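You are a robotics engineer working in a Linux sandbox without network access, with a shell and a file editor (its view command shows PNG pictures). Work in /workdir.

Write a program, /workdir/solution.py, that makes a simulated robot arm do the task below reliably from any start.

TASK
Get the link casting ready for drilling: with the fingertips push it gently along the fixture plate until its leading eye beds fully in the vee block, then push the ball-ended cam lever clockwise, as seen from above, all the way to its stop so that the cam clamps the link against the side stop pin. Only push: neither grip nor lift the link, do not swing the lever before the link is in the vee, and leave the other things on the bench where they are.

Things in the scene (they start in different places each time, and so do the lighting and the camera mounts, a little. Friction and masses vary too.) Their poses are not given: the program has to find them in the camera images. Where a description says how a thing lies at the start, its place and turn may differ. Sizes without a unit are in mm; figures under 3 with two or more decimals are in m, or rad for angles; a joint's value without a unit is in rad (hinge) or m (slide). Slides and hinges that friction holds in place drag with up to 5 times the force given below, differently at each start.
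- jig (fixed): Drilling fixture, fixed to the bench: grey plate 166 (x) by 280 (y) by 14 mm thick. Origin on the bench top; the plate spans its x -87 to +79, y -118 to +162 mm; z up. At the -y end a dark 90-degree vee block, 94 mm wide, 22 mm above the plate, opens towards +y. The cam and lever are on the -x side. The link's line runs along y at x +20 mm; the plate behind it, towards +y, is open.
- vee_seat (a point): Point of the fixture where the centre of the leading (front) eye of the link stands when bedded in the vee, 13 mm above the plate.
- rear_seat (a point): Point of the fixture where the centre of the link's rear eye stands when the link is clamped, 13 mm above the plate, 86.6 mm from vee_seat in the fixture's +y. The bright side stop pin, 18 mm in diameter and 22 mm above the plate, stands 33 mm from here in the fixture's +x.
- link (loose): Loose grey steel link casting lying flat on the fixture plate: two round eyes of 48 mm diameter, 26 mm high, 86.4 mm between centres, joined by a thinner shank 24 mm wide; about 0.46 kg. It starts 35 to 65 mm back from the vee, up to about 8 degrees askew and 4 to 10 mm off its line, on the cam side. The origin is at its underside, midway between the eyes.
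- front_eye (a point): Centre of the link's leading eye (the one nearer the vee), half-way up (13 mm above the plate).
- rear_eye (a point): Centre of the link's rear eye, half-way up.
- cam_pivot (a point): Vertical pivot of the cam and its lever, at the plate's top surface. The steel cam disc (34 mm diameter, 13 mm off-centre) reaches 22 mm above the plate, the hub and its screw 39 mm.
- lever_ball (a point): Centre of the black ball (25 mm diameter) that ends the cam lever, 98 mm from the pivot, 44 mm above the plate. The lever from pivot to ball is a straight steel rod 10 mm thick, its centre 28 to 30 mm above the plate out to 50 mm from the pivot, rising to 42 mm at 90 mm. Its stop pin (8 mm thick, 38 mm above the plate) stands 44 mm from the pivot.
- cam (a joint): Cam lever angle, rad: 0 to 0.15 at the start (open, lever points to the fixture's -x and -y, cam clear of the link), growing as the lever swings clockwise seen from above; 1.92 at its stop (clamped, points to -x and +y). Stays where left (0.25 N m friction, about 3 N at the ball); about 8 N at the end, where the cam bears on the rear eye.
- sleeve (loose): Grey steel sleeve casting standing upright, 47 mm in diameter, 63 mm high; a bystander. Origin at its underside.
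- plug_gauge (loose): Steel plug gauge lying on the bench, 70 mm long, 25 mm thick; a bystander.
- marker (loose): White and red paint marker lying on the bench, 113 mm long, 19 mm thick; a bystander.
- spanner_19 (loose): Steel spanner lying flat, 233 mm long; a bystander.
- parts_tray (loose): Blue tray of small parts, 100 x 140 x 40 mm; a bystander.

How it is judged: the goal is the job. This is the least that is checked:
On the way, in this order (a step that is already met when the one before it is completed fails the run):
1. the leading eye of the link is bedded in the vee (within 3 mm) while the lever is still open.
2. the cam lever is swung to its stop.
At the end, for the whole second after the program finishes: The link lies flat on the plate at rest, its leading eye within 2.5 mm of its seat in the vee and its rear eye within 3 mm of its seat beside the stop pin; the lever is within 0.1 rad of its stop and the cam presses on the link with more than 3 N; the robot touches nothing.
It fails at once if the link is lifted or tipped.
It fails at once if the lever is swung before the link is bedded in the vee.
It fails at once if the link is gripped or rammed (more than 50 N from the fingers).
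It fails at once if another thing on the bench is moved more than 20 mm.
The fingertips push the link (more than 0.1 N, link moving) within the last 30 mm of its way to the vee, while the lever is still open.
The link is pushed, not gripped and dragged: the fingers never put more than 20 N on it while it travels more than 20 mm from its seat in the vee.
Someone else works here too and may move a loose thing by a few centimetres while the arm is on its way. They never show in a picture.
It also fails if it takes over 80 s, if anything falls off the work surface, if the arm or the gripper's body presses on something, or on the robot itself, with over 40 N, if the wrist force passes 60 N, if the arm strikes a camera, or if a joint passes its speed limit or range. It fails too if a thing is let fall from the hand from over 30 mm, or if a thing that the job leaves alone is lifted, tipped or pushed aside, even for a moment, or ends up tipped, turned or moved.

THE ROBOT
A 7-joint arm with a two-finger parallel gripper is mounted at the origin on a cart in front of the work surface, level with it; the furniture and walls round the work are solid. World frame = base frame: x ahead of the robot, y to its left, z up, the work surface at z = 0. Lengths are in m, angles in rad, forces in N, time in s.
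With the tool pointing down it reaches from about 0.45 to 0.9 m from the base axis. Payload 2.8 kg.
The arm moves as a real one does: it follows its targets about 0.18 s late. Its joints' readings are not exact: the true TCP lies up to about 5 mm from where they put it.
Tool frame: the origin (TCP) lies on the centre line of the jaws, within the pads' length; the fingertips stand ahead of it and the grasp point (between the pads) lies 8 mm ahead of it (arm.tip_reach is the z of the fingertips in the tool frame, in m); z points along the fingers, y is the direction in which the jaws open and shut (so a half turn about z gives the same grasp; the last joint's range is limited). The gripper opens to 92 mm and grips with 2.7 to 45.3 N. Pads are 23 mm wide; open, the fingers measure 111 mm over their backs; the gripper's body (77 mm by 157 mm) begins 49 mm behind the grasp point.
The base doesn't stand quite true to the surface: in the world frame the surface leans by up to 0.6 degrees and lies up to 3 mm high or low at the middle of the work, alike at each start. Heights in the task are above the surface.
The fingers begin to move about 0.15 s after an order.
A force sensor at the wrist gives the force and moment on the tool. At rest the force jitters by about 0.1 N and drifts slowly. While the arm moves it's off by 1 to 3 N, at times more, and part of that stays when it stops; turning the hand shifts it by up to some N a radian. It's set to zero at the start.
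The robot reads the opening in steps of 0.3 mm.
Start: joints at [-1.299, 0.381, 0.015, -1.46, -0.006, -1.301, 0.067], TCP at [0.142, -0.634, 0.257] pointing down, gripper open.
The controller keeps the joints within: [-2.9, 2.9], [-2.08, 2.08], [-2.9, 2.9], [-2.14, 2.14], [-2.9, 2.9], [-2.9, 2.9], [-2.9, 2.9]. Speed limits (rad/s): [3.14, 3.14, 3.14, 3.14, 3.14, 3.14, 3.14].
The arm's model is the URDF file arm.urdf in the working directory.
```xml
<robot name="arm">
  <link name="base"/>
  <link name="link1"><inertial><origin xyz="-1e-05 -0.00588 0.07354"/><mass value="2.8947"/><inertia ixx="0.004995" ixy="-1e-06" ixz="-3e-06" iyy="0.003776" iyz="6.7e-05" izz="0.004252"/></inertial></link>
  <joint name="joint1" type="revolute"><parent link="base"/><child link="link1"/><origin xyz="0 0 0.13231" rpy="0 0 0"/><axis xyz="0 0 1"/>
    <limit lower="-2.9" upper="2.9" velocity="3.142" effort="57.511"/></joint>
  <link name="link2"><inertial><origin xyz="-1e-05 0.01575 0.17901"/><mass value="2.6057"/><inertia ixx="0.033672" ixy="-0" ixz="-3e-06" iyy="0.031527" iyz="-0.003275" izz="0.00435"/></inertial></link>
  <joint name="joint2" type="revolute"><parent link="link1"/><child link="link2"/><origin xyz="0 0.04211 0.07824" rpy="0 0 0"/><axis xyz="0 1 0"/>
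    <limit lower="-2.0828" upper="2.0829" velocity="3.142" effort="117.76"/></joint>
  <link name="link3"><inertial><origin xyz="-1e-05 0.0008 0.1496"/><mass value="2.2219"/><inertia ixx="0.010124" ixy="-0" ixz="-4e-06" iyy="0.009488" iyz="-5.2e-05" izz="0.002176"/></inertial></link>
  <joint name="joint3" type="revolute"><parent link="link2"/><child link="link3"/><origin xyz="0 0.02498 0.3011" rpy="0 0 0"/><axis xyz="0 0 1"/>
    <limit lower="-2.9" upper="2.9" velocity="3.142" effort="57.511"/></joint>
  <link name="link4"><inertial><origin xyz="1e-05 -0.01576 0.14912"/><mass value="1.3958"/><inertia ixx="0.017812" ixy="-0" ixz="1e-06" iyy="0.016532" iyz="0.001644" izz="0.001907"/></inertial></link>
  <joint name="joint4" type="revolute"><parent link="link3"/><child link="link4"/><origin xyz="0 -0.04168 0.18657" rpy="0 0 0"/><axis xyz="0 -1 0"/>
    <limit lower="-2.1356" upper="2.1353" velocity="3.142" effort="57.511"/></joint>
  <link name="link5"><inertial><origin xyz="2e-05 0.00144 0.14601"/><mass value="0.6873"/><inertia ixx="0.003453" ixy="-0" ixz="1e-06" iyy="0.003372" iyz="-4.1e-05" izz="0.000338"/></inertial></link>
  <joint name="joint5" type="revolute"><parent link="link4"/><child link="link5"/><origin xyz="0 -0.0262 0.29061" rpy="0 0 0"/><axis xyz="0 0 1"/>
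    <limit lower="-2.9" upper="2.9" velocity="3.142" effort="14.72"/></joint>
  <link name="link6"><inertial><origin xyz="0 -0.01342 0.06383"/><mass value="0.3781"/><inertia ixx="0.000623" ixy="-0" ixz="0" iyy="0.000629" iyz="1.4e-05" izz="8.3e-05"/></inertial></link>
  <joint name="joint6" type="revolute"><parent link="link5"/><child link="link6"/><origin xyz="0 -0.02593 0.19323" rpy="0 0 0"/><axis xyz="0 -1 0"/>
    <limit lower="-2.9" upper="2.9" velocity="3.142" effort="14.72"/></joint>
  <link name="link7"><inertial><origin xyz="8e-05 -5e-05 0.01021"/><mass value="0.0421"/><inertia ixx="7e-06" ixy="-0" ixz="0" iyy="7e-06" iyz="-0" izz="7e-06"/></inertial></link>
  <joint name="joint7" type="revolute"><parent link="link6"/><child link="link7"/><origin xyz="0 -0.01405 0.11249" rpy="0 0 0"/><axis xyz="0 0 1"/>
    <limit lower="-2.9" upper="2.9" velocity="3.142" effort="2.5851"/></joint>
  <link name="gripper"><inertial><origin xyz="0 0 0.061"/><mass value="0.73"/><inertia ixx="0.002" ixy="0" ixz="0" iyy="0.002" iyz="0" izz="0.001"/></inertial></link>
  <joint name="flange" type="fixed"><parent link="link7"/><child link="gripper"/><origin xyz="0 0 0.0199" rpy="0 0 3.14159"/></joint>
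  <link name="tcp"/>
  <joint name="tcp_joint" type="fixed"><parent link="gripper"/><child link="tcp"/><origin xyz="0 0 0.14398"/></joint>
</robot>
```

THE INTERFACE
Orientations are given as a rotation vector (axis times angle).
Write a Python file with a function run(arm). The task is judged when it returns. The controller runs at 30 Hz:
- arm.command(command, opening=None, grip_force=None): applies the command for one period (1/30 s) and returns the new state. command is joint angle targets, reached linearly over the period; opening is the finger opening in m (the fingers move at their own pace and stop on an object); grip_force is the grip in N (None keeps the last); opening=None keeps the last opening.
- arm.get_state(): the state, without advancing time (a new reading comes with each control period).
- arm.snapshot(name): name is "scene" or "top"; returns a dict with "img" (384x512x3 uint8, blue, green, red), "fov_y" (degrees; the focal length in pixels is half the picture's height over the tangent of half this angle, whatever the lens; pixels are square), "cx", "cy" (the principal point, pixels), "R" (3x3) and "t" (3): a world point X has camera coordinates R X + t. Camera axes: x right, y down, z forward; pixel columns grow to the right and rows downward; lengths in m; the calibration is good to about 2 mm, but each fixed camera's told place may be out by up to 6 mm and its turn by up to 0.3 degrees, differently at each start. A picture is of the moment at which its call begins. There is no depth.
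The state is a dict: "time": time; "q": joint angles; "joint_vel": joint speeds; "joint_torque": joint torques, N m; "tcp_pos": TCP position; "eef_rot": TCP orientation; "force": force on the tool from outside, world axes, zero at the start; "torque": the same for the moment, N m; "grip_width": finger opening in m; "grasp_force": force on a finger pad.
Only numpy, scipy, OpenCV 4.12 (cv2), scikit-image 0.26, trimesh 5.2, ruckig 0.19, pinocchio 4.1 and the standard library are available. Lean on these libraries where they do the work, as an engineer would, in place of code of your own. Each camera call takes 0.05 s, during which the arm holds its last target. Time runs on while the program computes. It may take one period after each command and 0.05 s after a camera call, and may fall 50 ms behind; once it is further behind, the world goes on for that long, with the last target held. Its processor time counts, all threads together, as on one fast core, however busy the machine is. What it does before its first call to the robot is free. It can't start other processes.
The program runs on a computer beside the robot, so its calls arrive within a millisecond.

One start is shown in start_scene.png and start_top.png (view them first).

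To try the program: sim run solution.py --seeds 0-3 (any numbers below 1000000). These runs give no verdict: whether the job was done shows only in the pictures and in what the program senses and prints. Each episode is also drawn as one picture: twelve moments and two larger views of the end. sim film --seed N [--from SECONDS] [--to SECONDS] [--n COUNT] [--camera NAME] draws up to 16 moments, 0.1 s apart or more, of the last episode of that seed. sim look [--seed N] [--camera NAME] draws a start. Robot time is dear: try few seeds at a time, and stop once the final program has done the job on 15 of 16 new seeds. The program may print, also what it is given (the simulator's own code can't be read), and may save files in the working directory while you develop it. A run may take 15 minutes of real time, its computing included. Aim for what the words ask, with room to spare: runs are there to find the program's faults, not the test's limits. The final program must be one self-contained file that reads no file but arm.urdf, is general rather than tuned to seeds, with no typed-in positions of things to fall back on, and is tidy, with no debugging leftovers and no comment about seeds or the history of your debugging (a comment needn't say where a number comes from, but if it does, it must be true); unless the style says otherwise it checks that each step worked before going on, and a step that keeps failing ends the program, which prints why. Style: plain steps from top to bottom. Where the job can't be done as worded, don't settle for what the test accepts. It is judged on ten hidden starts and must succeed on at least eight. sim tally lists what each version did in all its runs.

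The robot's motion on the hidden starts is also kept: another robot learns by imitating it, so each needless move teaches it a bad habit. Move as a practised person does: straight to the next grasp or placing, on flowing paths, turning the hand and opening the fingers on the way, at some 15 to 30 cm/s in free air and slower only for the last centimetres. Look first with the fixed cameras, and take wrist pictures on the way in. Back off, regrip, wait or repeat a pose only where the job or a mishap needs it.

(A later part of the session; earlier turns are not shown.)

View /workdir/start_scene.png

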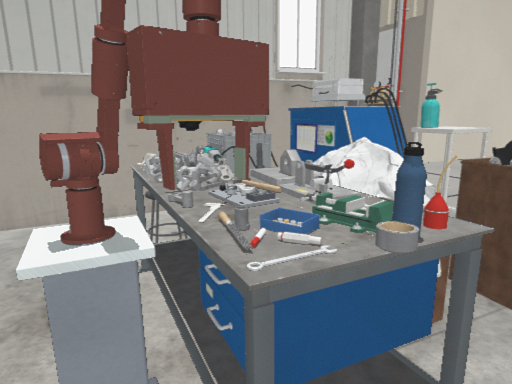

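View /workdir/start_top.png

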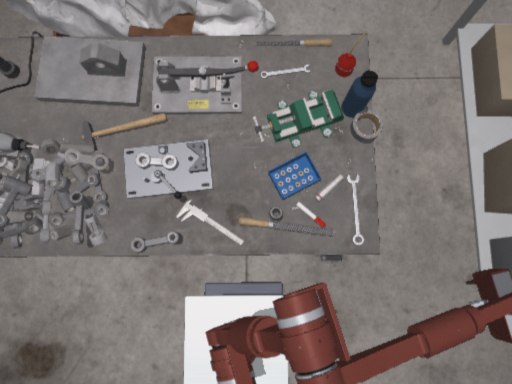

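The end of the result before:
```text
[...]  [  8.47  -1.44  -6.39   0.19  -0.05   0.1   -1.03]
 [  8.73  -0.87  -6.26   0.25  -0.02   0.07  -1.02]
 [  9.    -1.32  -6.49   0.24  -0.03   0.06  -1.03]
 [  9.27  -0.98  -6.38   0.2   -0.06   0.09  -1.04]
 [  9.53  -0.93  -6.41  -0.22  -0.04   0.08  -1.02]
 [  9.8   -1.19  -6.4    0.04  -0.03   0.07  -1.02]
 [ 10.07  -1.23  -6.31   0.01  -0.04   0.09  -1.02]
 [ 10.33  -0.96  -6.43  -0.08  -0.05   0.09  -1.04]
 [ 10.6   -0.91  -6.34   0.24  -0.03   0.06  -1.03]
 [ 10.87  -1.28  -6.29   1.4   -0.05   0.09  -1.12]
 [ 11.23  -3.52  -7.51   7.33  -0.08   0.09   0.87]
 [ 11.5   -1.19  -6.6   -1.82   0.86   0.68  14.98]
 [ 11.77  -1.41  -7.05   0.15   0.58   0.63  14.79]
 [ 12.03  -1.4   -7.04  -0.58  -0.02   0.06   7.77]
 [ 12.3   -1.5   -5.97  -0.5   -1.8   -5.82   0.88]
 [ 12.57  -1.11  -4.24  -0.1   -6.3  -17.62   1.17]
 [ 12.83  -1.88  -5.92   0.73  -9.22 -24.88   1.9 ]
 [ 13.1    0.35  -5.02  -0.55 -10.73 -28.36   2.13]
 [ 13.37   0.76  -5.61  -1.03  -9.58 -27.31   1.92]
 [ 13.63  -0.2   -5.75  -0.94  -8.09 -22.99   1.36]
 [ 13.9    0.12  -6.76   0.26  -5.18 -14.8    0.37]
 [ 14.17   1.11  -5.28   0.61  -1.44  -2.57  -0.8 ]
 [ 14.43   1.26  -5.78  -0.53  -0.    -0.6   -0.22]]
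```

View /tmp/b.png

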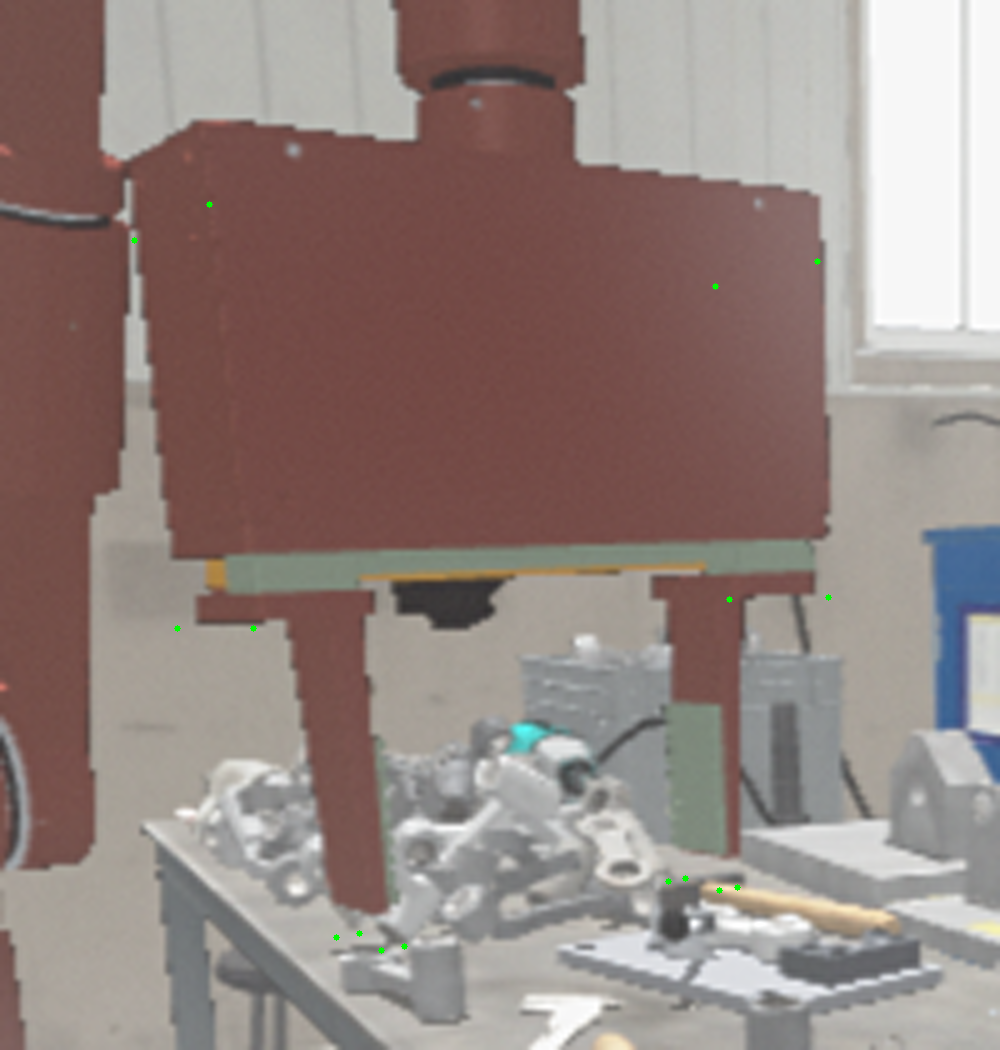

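```bash
cd /workdir; cat > solution.py <<'E'
"""Push the link into the vee of the drilling fixture, then swing the cam lever to its stop.

The top camera finds the fixture, the link and the lever. It also sees the white lid of the
gripper, which ties the camera's idea of the world to the arm's. Both pushes end on force.

A hand pose is (x, y, z, yaw) of the fingertips, pointing down; yaw is the direction of the jaws.
Poses are in the fixture's frame unless said otherwise, with z counted from the top of the plate.
"""
import cv2
import numpy as np
import pinocchio as pin
import ruckig
from scipy.interpolate import BPoly
from scipy.ndimage import map_coordinates
from scipy.optimize import minimize

cv2.setNumThreads(1)
MM = 1e-3
PERIOD = 1 / 30
TRIES = 3

# Fixture
PLATE_TOP = 14 * MM
PLATE = np.array([[-87, -118], [79, 162]]) * MM
SLOTS = np.array([[64.5, 142], [-72, 142], [-72, -95]]) * MM
SLOT_HALF = np.array([4, 12]) * MM
VEE_BLOCK = np.array([[-27, -106], [67, -106], [67, -48], [61, -48], [20, -89], [-21, -48], [-27, -48]]) * MM
VEE_SEAT = np.array([20, -55]) * MM
SEAT_HOLE_RADIUS = 7 * MM
REAR_SEAT = VEE_SEAT + [0, 86.6 * MM]
PIVOT = np.array([-26, 48.5]) * MM
LEVER_OPEN = np.radians(225)        # direction of the lever at cam angle 0
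CAM_STOP = 1.92
LEVER_LENGTH, BALL_RADIUS, BALL_HEIGHT = 98 * MM, 12.5 * MM, 44 * MM

# Link
EYE_RADIUS, BORE_RADIUS, EYE_HEIGHT, EYE_SPACING = 24 * MM, 12.5 * MM, 26 * MM, 86.4 * MM

# Gripper, in the tool frame
PAD_HALF = 11.5 * MM
LID_HALF, LID_Z = np.array([20.5, 74]) * MM, -146 * MM
BODY_BOX = np.array([[-25, -81, -148], [25, 81, -50]]) * MM
BRACKET_BOX = np.array([[-58, -20, -80], [0, 20, -45]]) * MM

# Pushing
LINK_GAP, BALL_GAP = 26 * MM, 8 * MM        # the parted fingertips form a notch for a round thing
LINK_PUSH_HEIGHT, BALL_PUSH_HEIGHT = 10 * MM, 33 * MM
LANE_X = REAR_SEAT[0] - 3.5 * MM            # the rear eye passes between cam hub and stop pin here
BED_FORCE, STOP_FORCE, BUMP_FORCE, MOST_FORCE = 8.0, 14.0, 12.0, 42.0


class Failure(Exception):
    """The job cannot go on."""


# ---------------------------------------------------------------- geometry

def unit(angle):
    return np.stack([np.cos(angle), np.sin(angle)], axis=-1)


def turned(points, angle):
    return points @ np.array([unit(angle), unit(angle + np.pi / 2)])


def frame_of(x, y, z, yaw):
    return pin.SE3(pin.rpy.rpyToMatrix(0, 0, yaw), np.array([x, y, z], float))


def bezier(*controls):
    return BPoly(np.array(controls)[:, None, :], [0, 1])(np.linspace(0, 1, 200))


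def circle_edge(radius, count=24):
    """Points of a circle, and their outward normals."""
    normals = unit(np.linspace(0, 2 * np.pi, count, endpoint=False))
    return radius * normals, normals


def rectangle_edge(half, spacing=4 * MM):
    """Points along the sides of a centred rectangle, and their outward normals."""
    points, normals = [], []
    for across in (0, 1):
        reach = half[1 - across] - spacing
        along = np.linspace(-reach, reach, int(2 * reach / spacing) + 1)[:, None] * np.eye(2)[1 - across]
        for normal in (np.eye(2)[across], -np.eye(2)[across]):
            points.append(along + normal * half)
            normals.append(np.tile(normal, (len(along), 1)))
    return np.vstack(points), np.vstack(normals)


# ---------------------------------------------------------------- seeing

class Picture:
    """A picture from the top camera, which can be read at points of the world."""

    def __init__(self, arm):
        shot = arm.snapshot("top")
        focal = shot["img"].shape[0] / 2 / np.tan(np.radians(shot["fov_y"]) / 2)
        lens = np.array([[focal, 0, shot["cx"]], [0, focal, shot["cy"]], [0, 0, 1]])
        self.projection = lens @ np.c_[shot["R"], shot["t"]]
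        _, green, red = cv2.split(shot["img"].astype(np.float32))
        self.brightness = np.sqrt(green / np.median(green[::8, ::8]))
        self.robot = (red > 1.4 * green + 5).astype(np.uint8)

    def pixels(self, frame, points):
        matrix = self.projection @ frame.homogeneous
        image = points @ matrix[:, :3].T + matrix[:, 3]
        return image[..., :2] / image[..., 2:]

    def read(self, frame, points, z):
        """Brightness at the (x, y) points of a frame, at height z in it."""
        pixels = self.pixels(frame, np.insert(points, 2, z, axis=-1))
        return map_coordinates(self.brightness, [pixels[..., 1], pixels[..., 0]], order=1, cval=np.nan)

    def contrast(self, frame, points, normals, z):
        """How much darker it gets across an outline, along its normals; hidden parts count as nil."""
        inner, outer = self.read(frame, np.stack([points - 2.2 * MM * normals, points + 2.2 * MM * normals]), z)
        return np.nan_to_num(inner - outer).mean(axis=-1)

    def hide_robot(self, tool):
        """Blank out the red arm and the gripper, which stands at the given tool frame."""
        for box in (BODY_BOX, BRACKET_BOX):
            corners = np.stack(np.meshgrid(*box.T), axis=-1).reshape(-1, 3)
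            cv2.fillConvexPoly(self.robot, cv2.convexHull(self.pixels(tool, corners).round().astype(np.int32)), 1)
        self.brightness[cv2.dilate(self.robot, np.ones((3, 3))) > 0] = np.nan


def polish(score, start, step):
    """The best parameters near start, and their score."""
    start, step = np.array(start, float), np.array(step)
    simplex = np.vstack([np.zeros(len(start)), np.eye(len(start))])
    best = minimize(lambda k: -score(start + k * step), simplex[0], method="Nelder-Mead",
                    options={"initial_simplex": simplex, "xatol": 0.05, "fatol": 1.0})
    return start + best.x * step, -best.fun


def find_fixture(picture):
    """World pose (x, y, z, yaw) of the top of the plate: a template search, then a fit to its edges."""
    cell, size, fine = 4 * MM, 90, 4
    xs, ys = np.arange(0.25, 1.05, cell), np.arange(-0.6, 0.6, cell)
    bench = np.nan_to_num(picture.read(pin.SE3.Identity(), np.stack(np.meshgrid(xs, ys), axis=-1), PLATE_TOP), nan=1)

    def rectangle(centre, half):
        return centre + half * [[-1, -1], [1, -1], [1, 1], [-1, 1]]

    def detail(image):
        return image - cv2.GaussianBlur(image, (0, 0), 4)

    plate_centre, plate_half = PLATE.mean(axis=0), (PLATE[1] - PLATE[0]) / 2
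    shapes = [(rectangle(plate_centre, plate_half), 1), (VEE_BLOCK, -0.3),
              (VEE_SEAT + circle_edge(SEAT_HOLE_RADIUS)[0], -1)]
    shapes += [(rectangle(slot, SLOT_HALF), -1) for slot in SLOTS]
    bench, matches = detail(bench), []
    for yaw in np.radians(np.arange(-39, 40, 3)):
        drawing = np.zeros((size * fine, size * fine), np.float32)
        for outline, shade in shapes:
            corners = (turned(outline, yaw) / cell + size / 2) * fine - 0.5
            cv2.fillPoly(drawing, [corners.round().astype(np.int32)], shade)
        template = detail(cv2.resize(drawing, (size, size), interpolation=cv2.INTER_AREA))
        _, match, _, (i, j) = cv2.minMaxLoc(cv2.matchTemplate(bench, template, cv2.TM_CCOEFF_NORMED))
        matches.append((match, xs[i] + (size - 1) / 2 * cell, ys[j] + (size - 1) / 2 * cell, yaw))
    match, *start = max(matches)
    if match < 0.25:
        raise Failure("the fixture is not to be seen")

    points, normals = rectangle_edge(plate_half)
    (x, y, yaw), _ = polish(
        lambda p: picture.contrast(frame_of(*p[:2], PLATE_TOP, p[2]), plate_centre + points, normals, 0),
        start, [2 * MM, 2 * MM, 0.015])
    return np.array([x, y, PLATE_TOP, yaw])


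def find_link(picture, fixture):
    """Centres of the front and rear eye: the best pair of bright rings, one link's length apart."""
    frame = frame_of(*fixture)
    (rim, outward), (bore, inward) = circle_edge(EYE_RADIUS), circle_edge(BORE_RADIUS, 8)
    points, normals = np.vstack([rim, bore]), np.vstack([outward, -inward])

    def ring(centres):
        return picture.contrast(frame, centres[..., None, :] + points, normals, EYE_HEIGHT)

    def eyes(pose):
        return np.array([pose[:2], pose[:2] + EYE_SPACING * unit(np.pi / 2 + pose[2])])

    cell = 3 * MM
    grid = np.stack(np.meshgrid(np.arange(-45 * MM, 75 * MM, cell), np.arange(-64 * MM, PLATE[1, 1], cell)), axis=-1)
    rings, pairs = ring(grid), []
    for skew in np.radians(np.arange(-40, 41, 2)):
        to_rear = np.c_[np.eye(2), -EYE_SPACING / cell * unit(np.pi / 2 + skew)]
        _, score, _, (i, j) = cv2.minMaxLoc(rings + cv2.warpAffine(rings, to_rear, rings.shape[::-1]))
        pairs.append((score, *grid[j, i], skew))
    pose, score = polish(lambda p: ring(eyes(p)).sum(), max(pairs)[1:], [1.5 * MM, 1.5 * MM, 0.02])
    if score < 0.08:
        raise Failure("the link is not to be seen on the plate")
    return eyes(pose)


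def find_cam_angle(picture, fixture):
    """The cam angle at which the place of the lever's ball is darkest."""
    angles = np.arange(-0.15, CAM_STOP + 0.15, 0.005)
    disc = np.vstack([circle_edge(share * BALL_RADIUS, 16)[0] for share in (0.3, 0.6, 0.9)])
    balls = PIVOT + LEVER_LENGTH * unit(LEVER_OPEN - angles)
    shade = np.nan_to_num(picture.read(frame_of(*fixture), balls[:, None] + disc, BALL_HEIGHT), nan=1).mean(axis=1)
    if shade.min() > 0.75:
        raise Failure("the lever's ball is not to be seen")
    return angles[shade.argmin()]


def find_hand_shift(picture, tool):
    """World (x, y) from where the joints put the gripper's lid to where the picture shows it."""
    points, normals = rectangle_edge(LID_HALF)

    def lid(shifts):
        return picture.contrast(tool, shifts[..., None, :] + points, normals, LID_Z)

    span = np.arange(-20, 21, 2.5) * MM
    grid = np.stack(np.meshgrid(span, span), axis=-1).reshape(-1, 2)
    shift, score = polish(lid, grid[lid(grid).argmax()], [1.5 * MM, 1.5 * MM])
    if score < 0.1:
        raise Failure("the gripper's lid is not to be seen")
    return tool.rotation[:2, :2] @ shift


# ---------------------------------------------------------------- moving

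class Hand:
    """Moves the fingertips along paths given in the fixture's frame."""

    def __init__(self, arm):
        self.model = pin.buildModelFromUrdf("arm.urdf")
        self.data, self.tcp = self.model.createData(), self.model.getFrameId("tcp")
        self.arm, self.state = arm, arm.get_state()
        self.target = np.array(self.state["q"], float)
        self.fixture = np.zeros(4)      # world pose of the fixture, as the arm's joints measure it
        self.speed = 0.0
        self.forces = [self.state["force"]]

    def tool(self, q):
        return pin.updateFramePlacement(self.model, self.forward(q), self.tcp).copy()

    def forward(self, q):
        pin.forwardKinematics(self.model, self.data, np.asarray(q, float))
        return self.data

    def pose_at(self, q):
        tool = frame_of(*self.fixture).actInv(self.tool(q))
        return np.r_[tool.act(np.array([0, 0, self.arm.tip_reach])), np.arctan2(*tool.rotation[1::-1, 1])]

    def pose(self):
        return self.pose_at(self.state["q"])

    def aim(self):
        return self.pose_at(self.target)

    def force(self, periods=2):
        """Mean of the latest force readings, along the fixture's axes."""
        return np.mean(self.forces[-periods:], axis=0) @ frame_of(*self.fixture).rotation

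    def step(self, pose, opening=None):
        """Command a pose for one period. Joint 3 stays as it is, which keeps the elbow up."""
        down = pin.SE3(np.array([[0., 1, 0], [1, 0, 0], [0, 0, -1]]), np.array([0, 0, self.arm.tip_reach]))
        goal = frame_of(*self.fixture) * frame_of(*pose) * down
        q, free = self.target.copy(), [0, 1, 3, 4, 5, 6]
        for _ in range(4):
            jacobian = pin.computeFrameJacobian(self.model, self.data, q, self.tcp)
            q[free] += np.linalg.solve(jacobian[:, free], pin.log6(self.tool(q).actInv(goal)).vector)
        if (np.any(np.abs(q) > self.model.upperPositionLimit - 0.02)
                or np.any(np.abs(q - self.target) > 0.8 * PERIOD * self.model.velocityLimit)):
            raise Failure("the path is out of the arm's reach")
        self.target = q
        self.state = self.arm.command(q, opening=opening)
        self.forces.append(self.state["force"])

    def follow(self, path, speed, end_speed=0.0, opening=None, until=None):
        """Run smoothly along a list of poses. Returns True if `until` stopped the hand on the way."""
        lengths = np.r_[0, np.linalg.norm(np.diff(path[:, :3], axis=0), axis=1).cumsum()]
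        request, timing = ruckig.InputParameter(1), ruckig.Trajectory(1)
        request.current_velocity, request.max_velocity = [self.speed], [speed]
        request.target_position, request.target_velocity = [lengths[-1]], [end_speed]
        request.max_acceleration, request.max_jerk = [0.6], [4.0]
        ruckig.Ruckig(1).calculate(request, timing)
        for time in np.linspace(0, timing.duration, max(1, round(timing.duration / PERIOD)) + 1)[1:]:
            (length,), (self.speed,), _ = timing.at_time(time)
            self.step([np.interp(length, lengths, column) for column in path.T], opening)
            if until and until():
                self.speed = 0.0
                return True
        return False


# ---------------------------------------------------------------- the job

def look(hand, fixture):
    """Take a picture with the hand near the fixture, line the arm up with it and blank the robot out."""
    tool = hand.tool(hand.state["q"])
    picture = Picture(hand.arm)
    shift = find_hand_shift(picture, tool)
    hand.fixture = fixture - [*shift, 0, 0]
    tool.translation[:2] += shift
    picture.hide_robot(tool)
    return picture


def skew_of(front, rear):
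    return np.arctan2(front[0] - rear[0], rear[1] - front[1])


def behind_eye(eye, yaw, clearance=0.0, z=LINK_PUSH_HEIGHT):
    """The pose in which the parted fingertips are `clearance` short of touching an eye from behind."""
    reach = np.sqrt(EYE_RADIUS ** 2 - (LINK_GAP / 2) ** 2) + PAD_HALF + clearance
    return np.r_[eye + reach * unit(yaw + np.pi / 2), z, yaw]


def behind_ball(angle, z=BALL_PUSH_HEIGHT):
    """The pose in which the fingertips touch the ball, at a cam angle, from its anticlockwise side."""
    reach = np.sqrt(BALL_RADIUS ** 2 - (BALL_GAP / 2) ** 2) + PAD_HALF
    direction = LEVER_OPEN - angle
    return np.r_[PIVOT + turned(np.array([LEVER_LENGTH, reach]), direction), z, direction - np.pi]


def raised(pose, z):
    return np.r_[pose[:2], z, pose[3]]


def viewpoint(link):
    """A pose above and behind the link that leaves it in the camera's sight."""
    return behind_eye(link[1], skew_of(*link), clearance=26 * MM, z=48 * MM)


def travel_to_link(hand, link):
    """Swing over the bench and come down behind the link, turning the hand on the way."""
    start, end = hand.aim(), viewpoint(link)
    base = frame_of(*hand.fixture).inverse().translation[:2]
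    outward = (start[:2] + end[:2]) / 2 - base
    bow = np.r_[base + 0.66 * outward / np.linalg.norm(outward), start[2], start[3] + 0.6 * (end[3] - start[3])]
    hand.follow(bezier(start, bow, raised(end, 0.14), end), 0.3, end_speed=0.06, opening=LINK_GAP)


def push_link(hand, link):
    """Come down behind the rear eye and push, straightening the link, until it resists."""
    rear, skew = link[1], skew_of(*link)
    goal = np.array([LANE_X, REAR_SEAT[1]])
    goal_skew = skew_of(VEE_SEAT, goal)

    start, near = hand.aim(), behind_eye(rear, skew, clearance=6 * MM)
    bend = behind_eye(rear, skew, clearance=24 * MM)
    free = hand.force(5)
    if hand.follow(bezier(start, raised(bend, 0.02), bend, near), 0.08, end_speed=0.04,
                   until=lambda: np.linalg.norm(hand.force() - free) > BUMP_FORCE):
        return False

    def resists():
        return np.linalg.norm(hand.force() - free) > BED_FORCE

    free = hand.force(5)
    slow_from = goal + [0, min(7 * MM, rear[1] - goal[1])]
    lane = bezier(np.r_[rear, skew], [LANE_X, (2 * rear[1] + slow_from[1]) / 3, skew], np.r_[slow_from, goal_skew])
    slide = np.array([near] + [behind_eye(point[:2], point[2]) for point in lane])
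    bed = np.array([slide[-1], behind_eye(goal - [0, 10 * MM], goal_skew)])
    return (hand.follow(slide, 0.04, end_speed=0.012, until=resists)
            or hand.follow(bed, 0.012, until=resists))


def ease_off(hand):
    """Take the fingertips a little way back from what they were pushing."""
    start = hand.pose()
    hand.follow(bezier(start, start + [*(4 * MM * unit(start[3] + np.pi / 2)), 0, 0]), 0.04, end_speed=0.02)


def bed_link(hand, fixture, link):
    """Push the link into the vee, from a fresh picture each time, since it may have been moved."""
    for _ in range(TRIES + 1):
        seen = find_link(look(hand, fixture), fixture)
        moved, link = np.abs(seen - link).max() > 8 * MM, seen
        if not moved:
            resisted = push_link(hand, link)
            hand.step(hand.pose())
            link = find_link(look(hand, fixture), fixture)
            miss = np.linalg.norm(link[0] - VEE_SEAT)
            print(f"link pushed: leading eye {miss / MM:.1f} mm from its seat")
            if resisted and miss < 2.5 * MM:
                return
            ease_off(hand)
        start, end = hand.aim(), viewpoint(link)
        hand.follow(bezier(start, raised(start, 0.06), raised(end, 0.06), end), 0.15)
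    raise Failure("the link does not bed in the vee")


def swing_lever(hand, angle):
    """Hop to the ball and push it round until the lever meets its stop."""
    start, near = hand.aim(), behind_ball(angle - 0.07)
    away = start + [*(10 * MM * unit(start[3] + np.pi / 2)), 0, 0]
    bend = behind_ball(angle - 0.3)
    bend[3] = near[3]
    hop = bezier(start, away, raised(away, 0.1), raised(away, 0.08), raised(bend, 0.1), raised(bend, 0.08), bend, near)
    hand.follow(hop, 0.18, end_speed=0.05, opening=BALL_GAP)

    def push():
        return (free - hand.force())[:2] @ unit(hand.pose()[3] + np.pi / 2) * -1

    def arc(first, last):
        return np.array([behind_ball(a) for a in np.linspace(first, last, 100)])

    free = hand.force(5)
    if hand.follow(arc(angle - 0.07, CAM_STOP - 0.08), 0.1, end_speed=0.015, until=lambda: push() > MOST_FORCE):
        return False
    limit = min(push() + STOP_FORCE, MOST_FORCE)
    stopped = hand.follow(arc(CAM_STOP - 0.08, CAM_STOP + 0.2), 0.015, until=lambda: push() > limit)
    print(f"lever pushed with {push():.0f} N at the end")
    return stopped


def withdraw(hand):
    """Rise from the lever to where the camera sees the whole fixture."""
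    start = hand.pose()
    away = start + [*(10 * MM * unit(start[3] + np.pi / 2)), 0, 0]
    end = np.r_[start[0], PLATE[1, 1] + 40 * MM, 0.15, start[3]]
    hand.follow(bezier(start, away, raised(away, 0.12), end), 0.2)


def do_job(arm):
    hand = Hand(arm)

    # Find the fixture, the link and the lever.
    picture = Picture(arm)
    hand.fixture = fixture = find_fixture(picture)
    link, angle = find_link(picture, fixture), find_cam_angle(picture, fixture)

    # Push the link into the vee.
    travel_to_link(hand, link)
    bed_link(hand, fixture, link)

    # Clamp it.
    stopped = swing_lever(hand, angle)
    withdraw(hand)
    picture = look(hand, fixture)
    link, angle = find_link(picture, fixture), find_cam_angle(picture, fixture)
    print(stopped, (link - [VEE_SEAT, REAR_SEAT]) / MM, angle)


def run(arm):
    try:
        do_job(arm)
    except Failure as failure:
        print(f"stopped: {failure}")
E
cat > dev/off.py <<'E'
import sys,glob,pickle,time;sys.path.insert(0,'.')
from solution import *
np.set_printoptions(precision=1,suppress=True,linewidth=160)
class A:
    tip_reach=.019
    def __init__(s,c,st):s.c,s.st=c,st
    def snapshot(s,n):return s.c
    def get_state(s):return s.st
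if __name__=='__main__':
  for f in sorted(glob.glob('data/g_*')):
    d=pickle.load(open(f,'rb'));t=time.process_time();p=Picture(A(d['top'],0));fx=find_fixture(p);t1=time.process_time();l=find_link(p,fx);t2=time.process_time()
    print(fx*1000,l.ravel()*1000,round(find_cam_angle(p,fx),3),round(t1-t,3),round(t2-t1,3))
  for f in sorted(glob.glob('data/h_*')):
    print()
    for tag,n,s,c in pickle.load(open(f,'rb')):
        if n!='top':continue
        a=A(c,s)
        if tag=='start':p=Picture(a);fx=find_fixture(p);print(find_link(p,fx).ravel()*1000);continue
        h=Hand(a);t=time.process_time()
        try:p=look(h,fx);print(tag,(fx-h.fixture)[:2]*1000,find_link(p,fx).ravel()*1000,round(time.process_time()-t,3))
        except Failure as e:print(tag,e)
E
OMP_NUM_THREADS=1 python3 dev/off.py
```

```text
[ 566.7  113.7   14.  -205.1] [ 8.2  2.4 18.2 88.2] 0.04 0.14 0.192
[581.7 108.   14.  223.2] [10.1 -7.9 12.3 78.5] 0.105 0.063 0.034
[592.6 115.8  14.   44.7] [ 6.1 -7.6 14.  78.4] 0.12 0.066 0.04
[592.3 176.7  14.  244.7] [17.2 -0.2 13.4 86.1] 0.065 0.056 0.048
[ 585.9   39.2   14.  -214.7] [ 8.7 -9.9 16.2 76.2] 0.12 0.054 0.031
[ 590.7  122.8   14.  -111.9] [ 4.5 -9.2 14.7 76.6] 0.03 0.058 0.043

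[10.1 -7.9 12.3 78.5]
mv90 [-6.8  6.9] [10.1 -7.9 12.3 78.5] 0.052
mv105 [-6.5  5.7] [11.2 -7.  12.5 79.3] 0.047
mv120 the link is not to be seen on the plate
mv135 [-5.1  5.3] [10.1 -7.5 12.4 78.8] 0.048
hover [-5.   5.1] [10.1 -7.9 12.3 78.5] 0.05
low [-4.3  5.6] [10.  -7.9 12.2 78.4] 0.045
touch [-4.2  5.6] [10.2 -7.4 12.4 79. ] 0.045
lever [-6.1  7.2] [ 9.3 -7.4 11.1 79. ] 0.053

[17.2 -0.2 13.4 86.1]
mv90 [ 2.4 -0.7] [17.2 -0.2 13.3 86.1] 0.059
mv105 [ 3.  -1.1] [17.9 -0.2 13.4 86.1] 0.067
mv120 the link is not to be seen on the plate
mv135 [ 5.  -0.9] [17.2 -0.3 12.1 85.9] 0.056
hover [ 5.4 -0.8] [17.2 -0.1 14.3 86.3] 0.045
low [ 5.3 -0.7] [17.2  0.3 13.7 86.6] 0.068
touch [ 5.7 -0.7] [17.3  0.3 13.  86.6] 0.06
lever [2.5 0.2] [ 50.   47.4  50.2 133.8] 0.058

[ 8.2  2.4 18.2 88.2]
mv90 [ 2.6 -0.2] [ 8.1  2.4 18.2 88.2] 0.057
mv105 [ 3.5 -1.1] [ 8.2  2.3 18.2 88.2] 0.072
mv120 [4.2 0. ] [  8.6   1.6 -47.5  67.3] 0.084
mv135 [4.8 0.9] [ 7.9  1.5 19.2 87.1] 0.096
hover [6.  1.7] [ 8.3  2.  18.2 87.8] 0.055
low [6.1 1.7] [ 8.5  2.  18.1 87.9] 0.064
touch [6.1 1.8] [ 8.1  2.1 18.1 87.9] 0.066
lever the gripper's lid is not to be seen
```

```bash
cd /workdir; python3 - <<'E'
s=open('solution.py').read()
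s=s.replace("unit(hand.pose()[3] + np.pi / 2) * -1","unit(hand.pose()[3] + np.pi / 2)")
s=s.replace("""    start = hand.pose()
    away = start + [*(10 * MM""","""    start = hand.pose()
    away = start - [*(10 * MM""")
s=s.replace('''def look(hand, fixture):
    """Take a picture with the hand near the fixture, line the arm up with it and blank the robot out."""
    tool = hand.tool(hand.state["q"])
    picture = Picture(hand.arm)
    shift = find_hand_shift(picture, tool)
    hand.fixture = fixture - [*shift, 0, 0]
    tool.translation[:2] += shift
''','''def look(hand, fixture, line_up=False):
    """A picture with the robot blanked out. With line_up, the arm's frame is first matched to it."""
    tool = hand.tool(hand.state["q"])
    picture = Picture(hand.arm)
    if line_up:
        hand.fixture = fixture - [*find_hand_shift(picture, tool), 0, 0]
    tool.translation += (fixture - hand.fixture)[:3]
''')
s=s.replace("seen = find_link(look(hand, fixture), fixture)","seen = find_link(look(hand, fixture, line_up=True), fixture)")
open('solution.py','w').write(s)
E
cat > dev/logged.py <<'E'
import sys,pickle,time,traceback
sys.path.insert(0,'/workdir')
import solution as S
class Proxy:
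    def __init__(s,a):s.a=a;s.tip_reach=a.tip_reach;s.log=[];s.shots=[]
    def get_state(s):return s.a.get_state()
    def snapshot(s,n):
        st=s.a.get_state();c=s.a.snapshot(n);s.shots.append((st,c));return c
    def command(s,q,**k):
        st=s.a.command(q,**k);f=sys._getframe(1);h=f.f_locals['self']
        s.log.append((st,q.copy(),h.fixture.copy(),f.f_back.f_back.f_code.co_name));return st
def run(arm):
    p=Proxy(arm)
    try:S.run(p)
    except Exception:traceback.print_exc(file=sys.stdout)
    n='data/r_%d.pkl'%time.time_ns();print(n);pickle.dump((p.log,p.shots),open(n,'wb'))
E
sim run dev/logged.py --seeds 0-2
```

```text
seed 0: ran (3.62 s)
  peaks (forces smoothed over 0.04 s; joint_speed as a share of its limit): {'wrist_N': 1.2, 'joint_speed': 0.47}
  printed:
    stopped: the path is out of the arm's reach
    data/r_1799215617254469150.pkl
seed 1: ran (3.78 s, 0.29 s of it while the program computed)
  peaks (forces smoothed over 0.04 s; joint_speed as a share of its limit): {'wrist_N': 1.21, 'joint_speed': 0.5}
  printed:
    stopped: the path is out of the arm's reach
    data/r_1799215617924219801.pkl
seed 2: ran (15.45 s, 0.08 s of it while the program computed)
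  peaks (forces smoothed over 0.04 s; joint_speed as a share of its limit): {'wrist_N': 26.05, 'joint_speed': 0.41}
  printed:
    link pushed: leading eye 1.6 mm from its seat
    lever pushed with 18 N at the end
    True [[-0.25474869 -0.03139943]
     [-0.44338876 -0.23160536]] 1.890000000000002
    data/r_1799215639768598806.pkl
seed 0 drawn, picture: /workdir/pics/film_12_0.png
seed 1 drawn, picture: /workdir/pics/film_12_1.png
seed 2 drawn, picture: /workdir/pics/film_12_2.png
3 run
```

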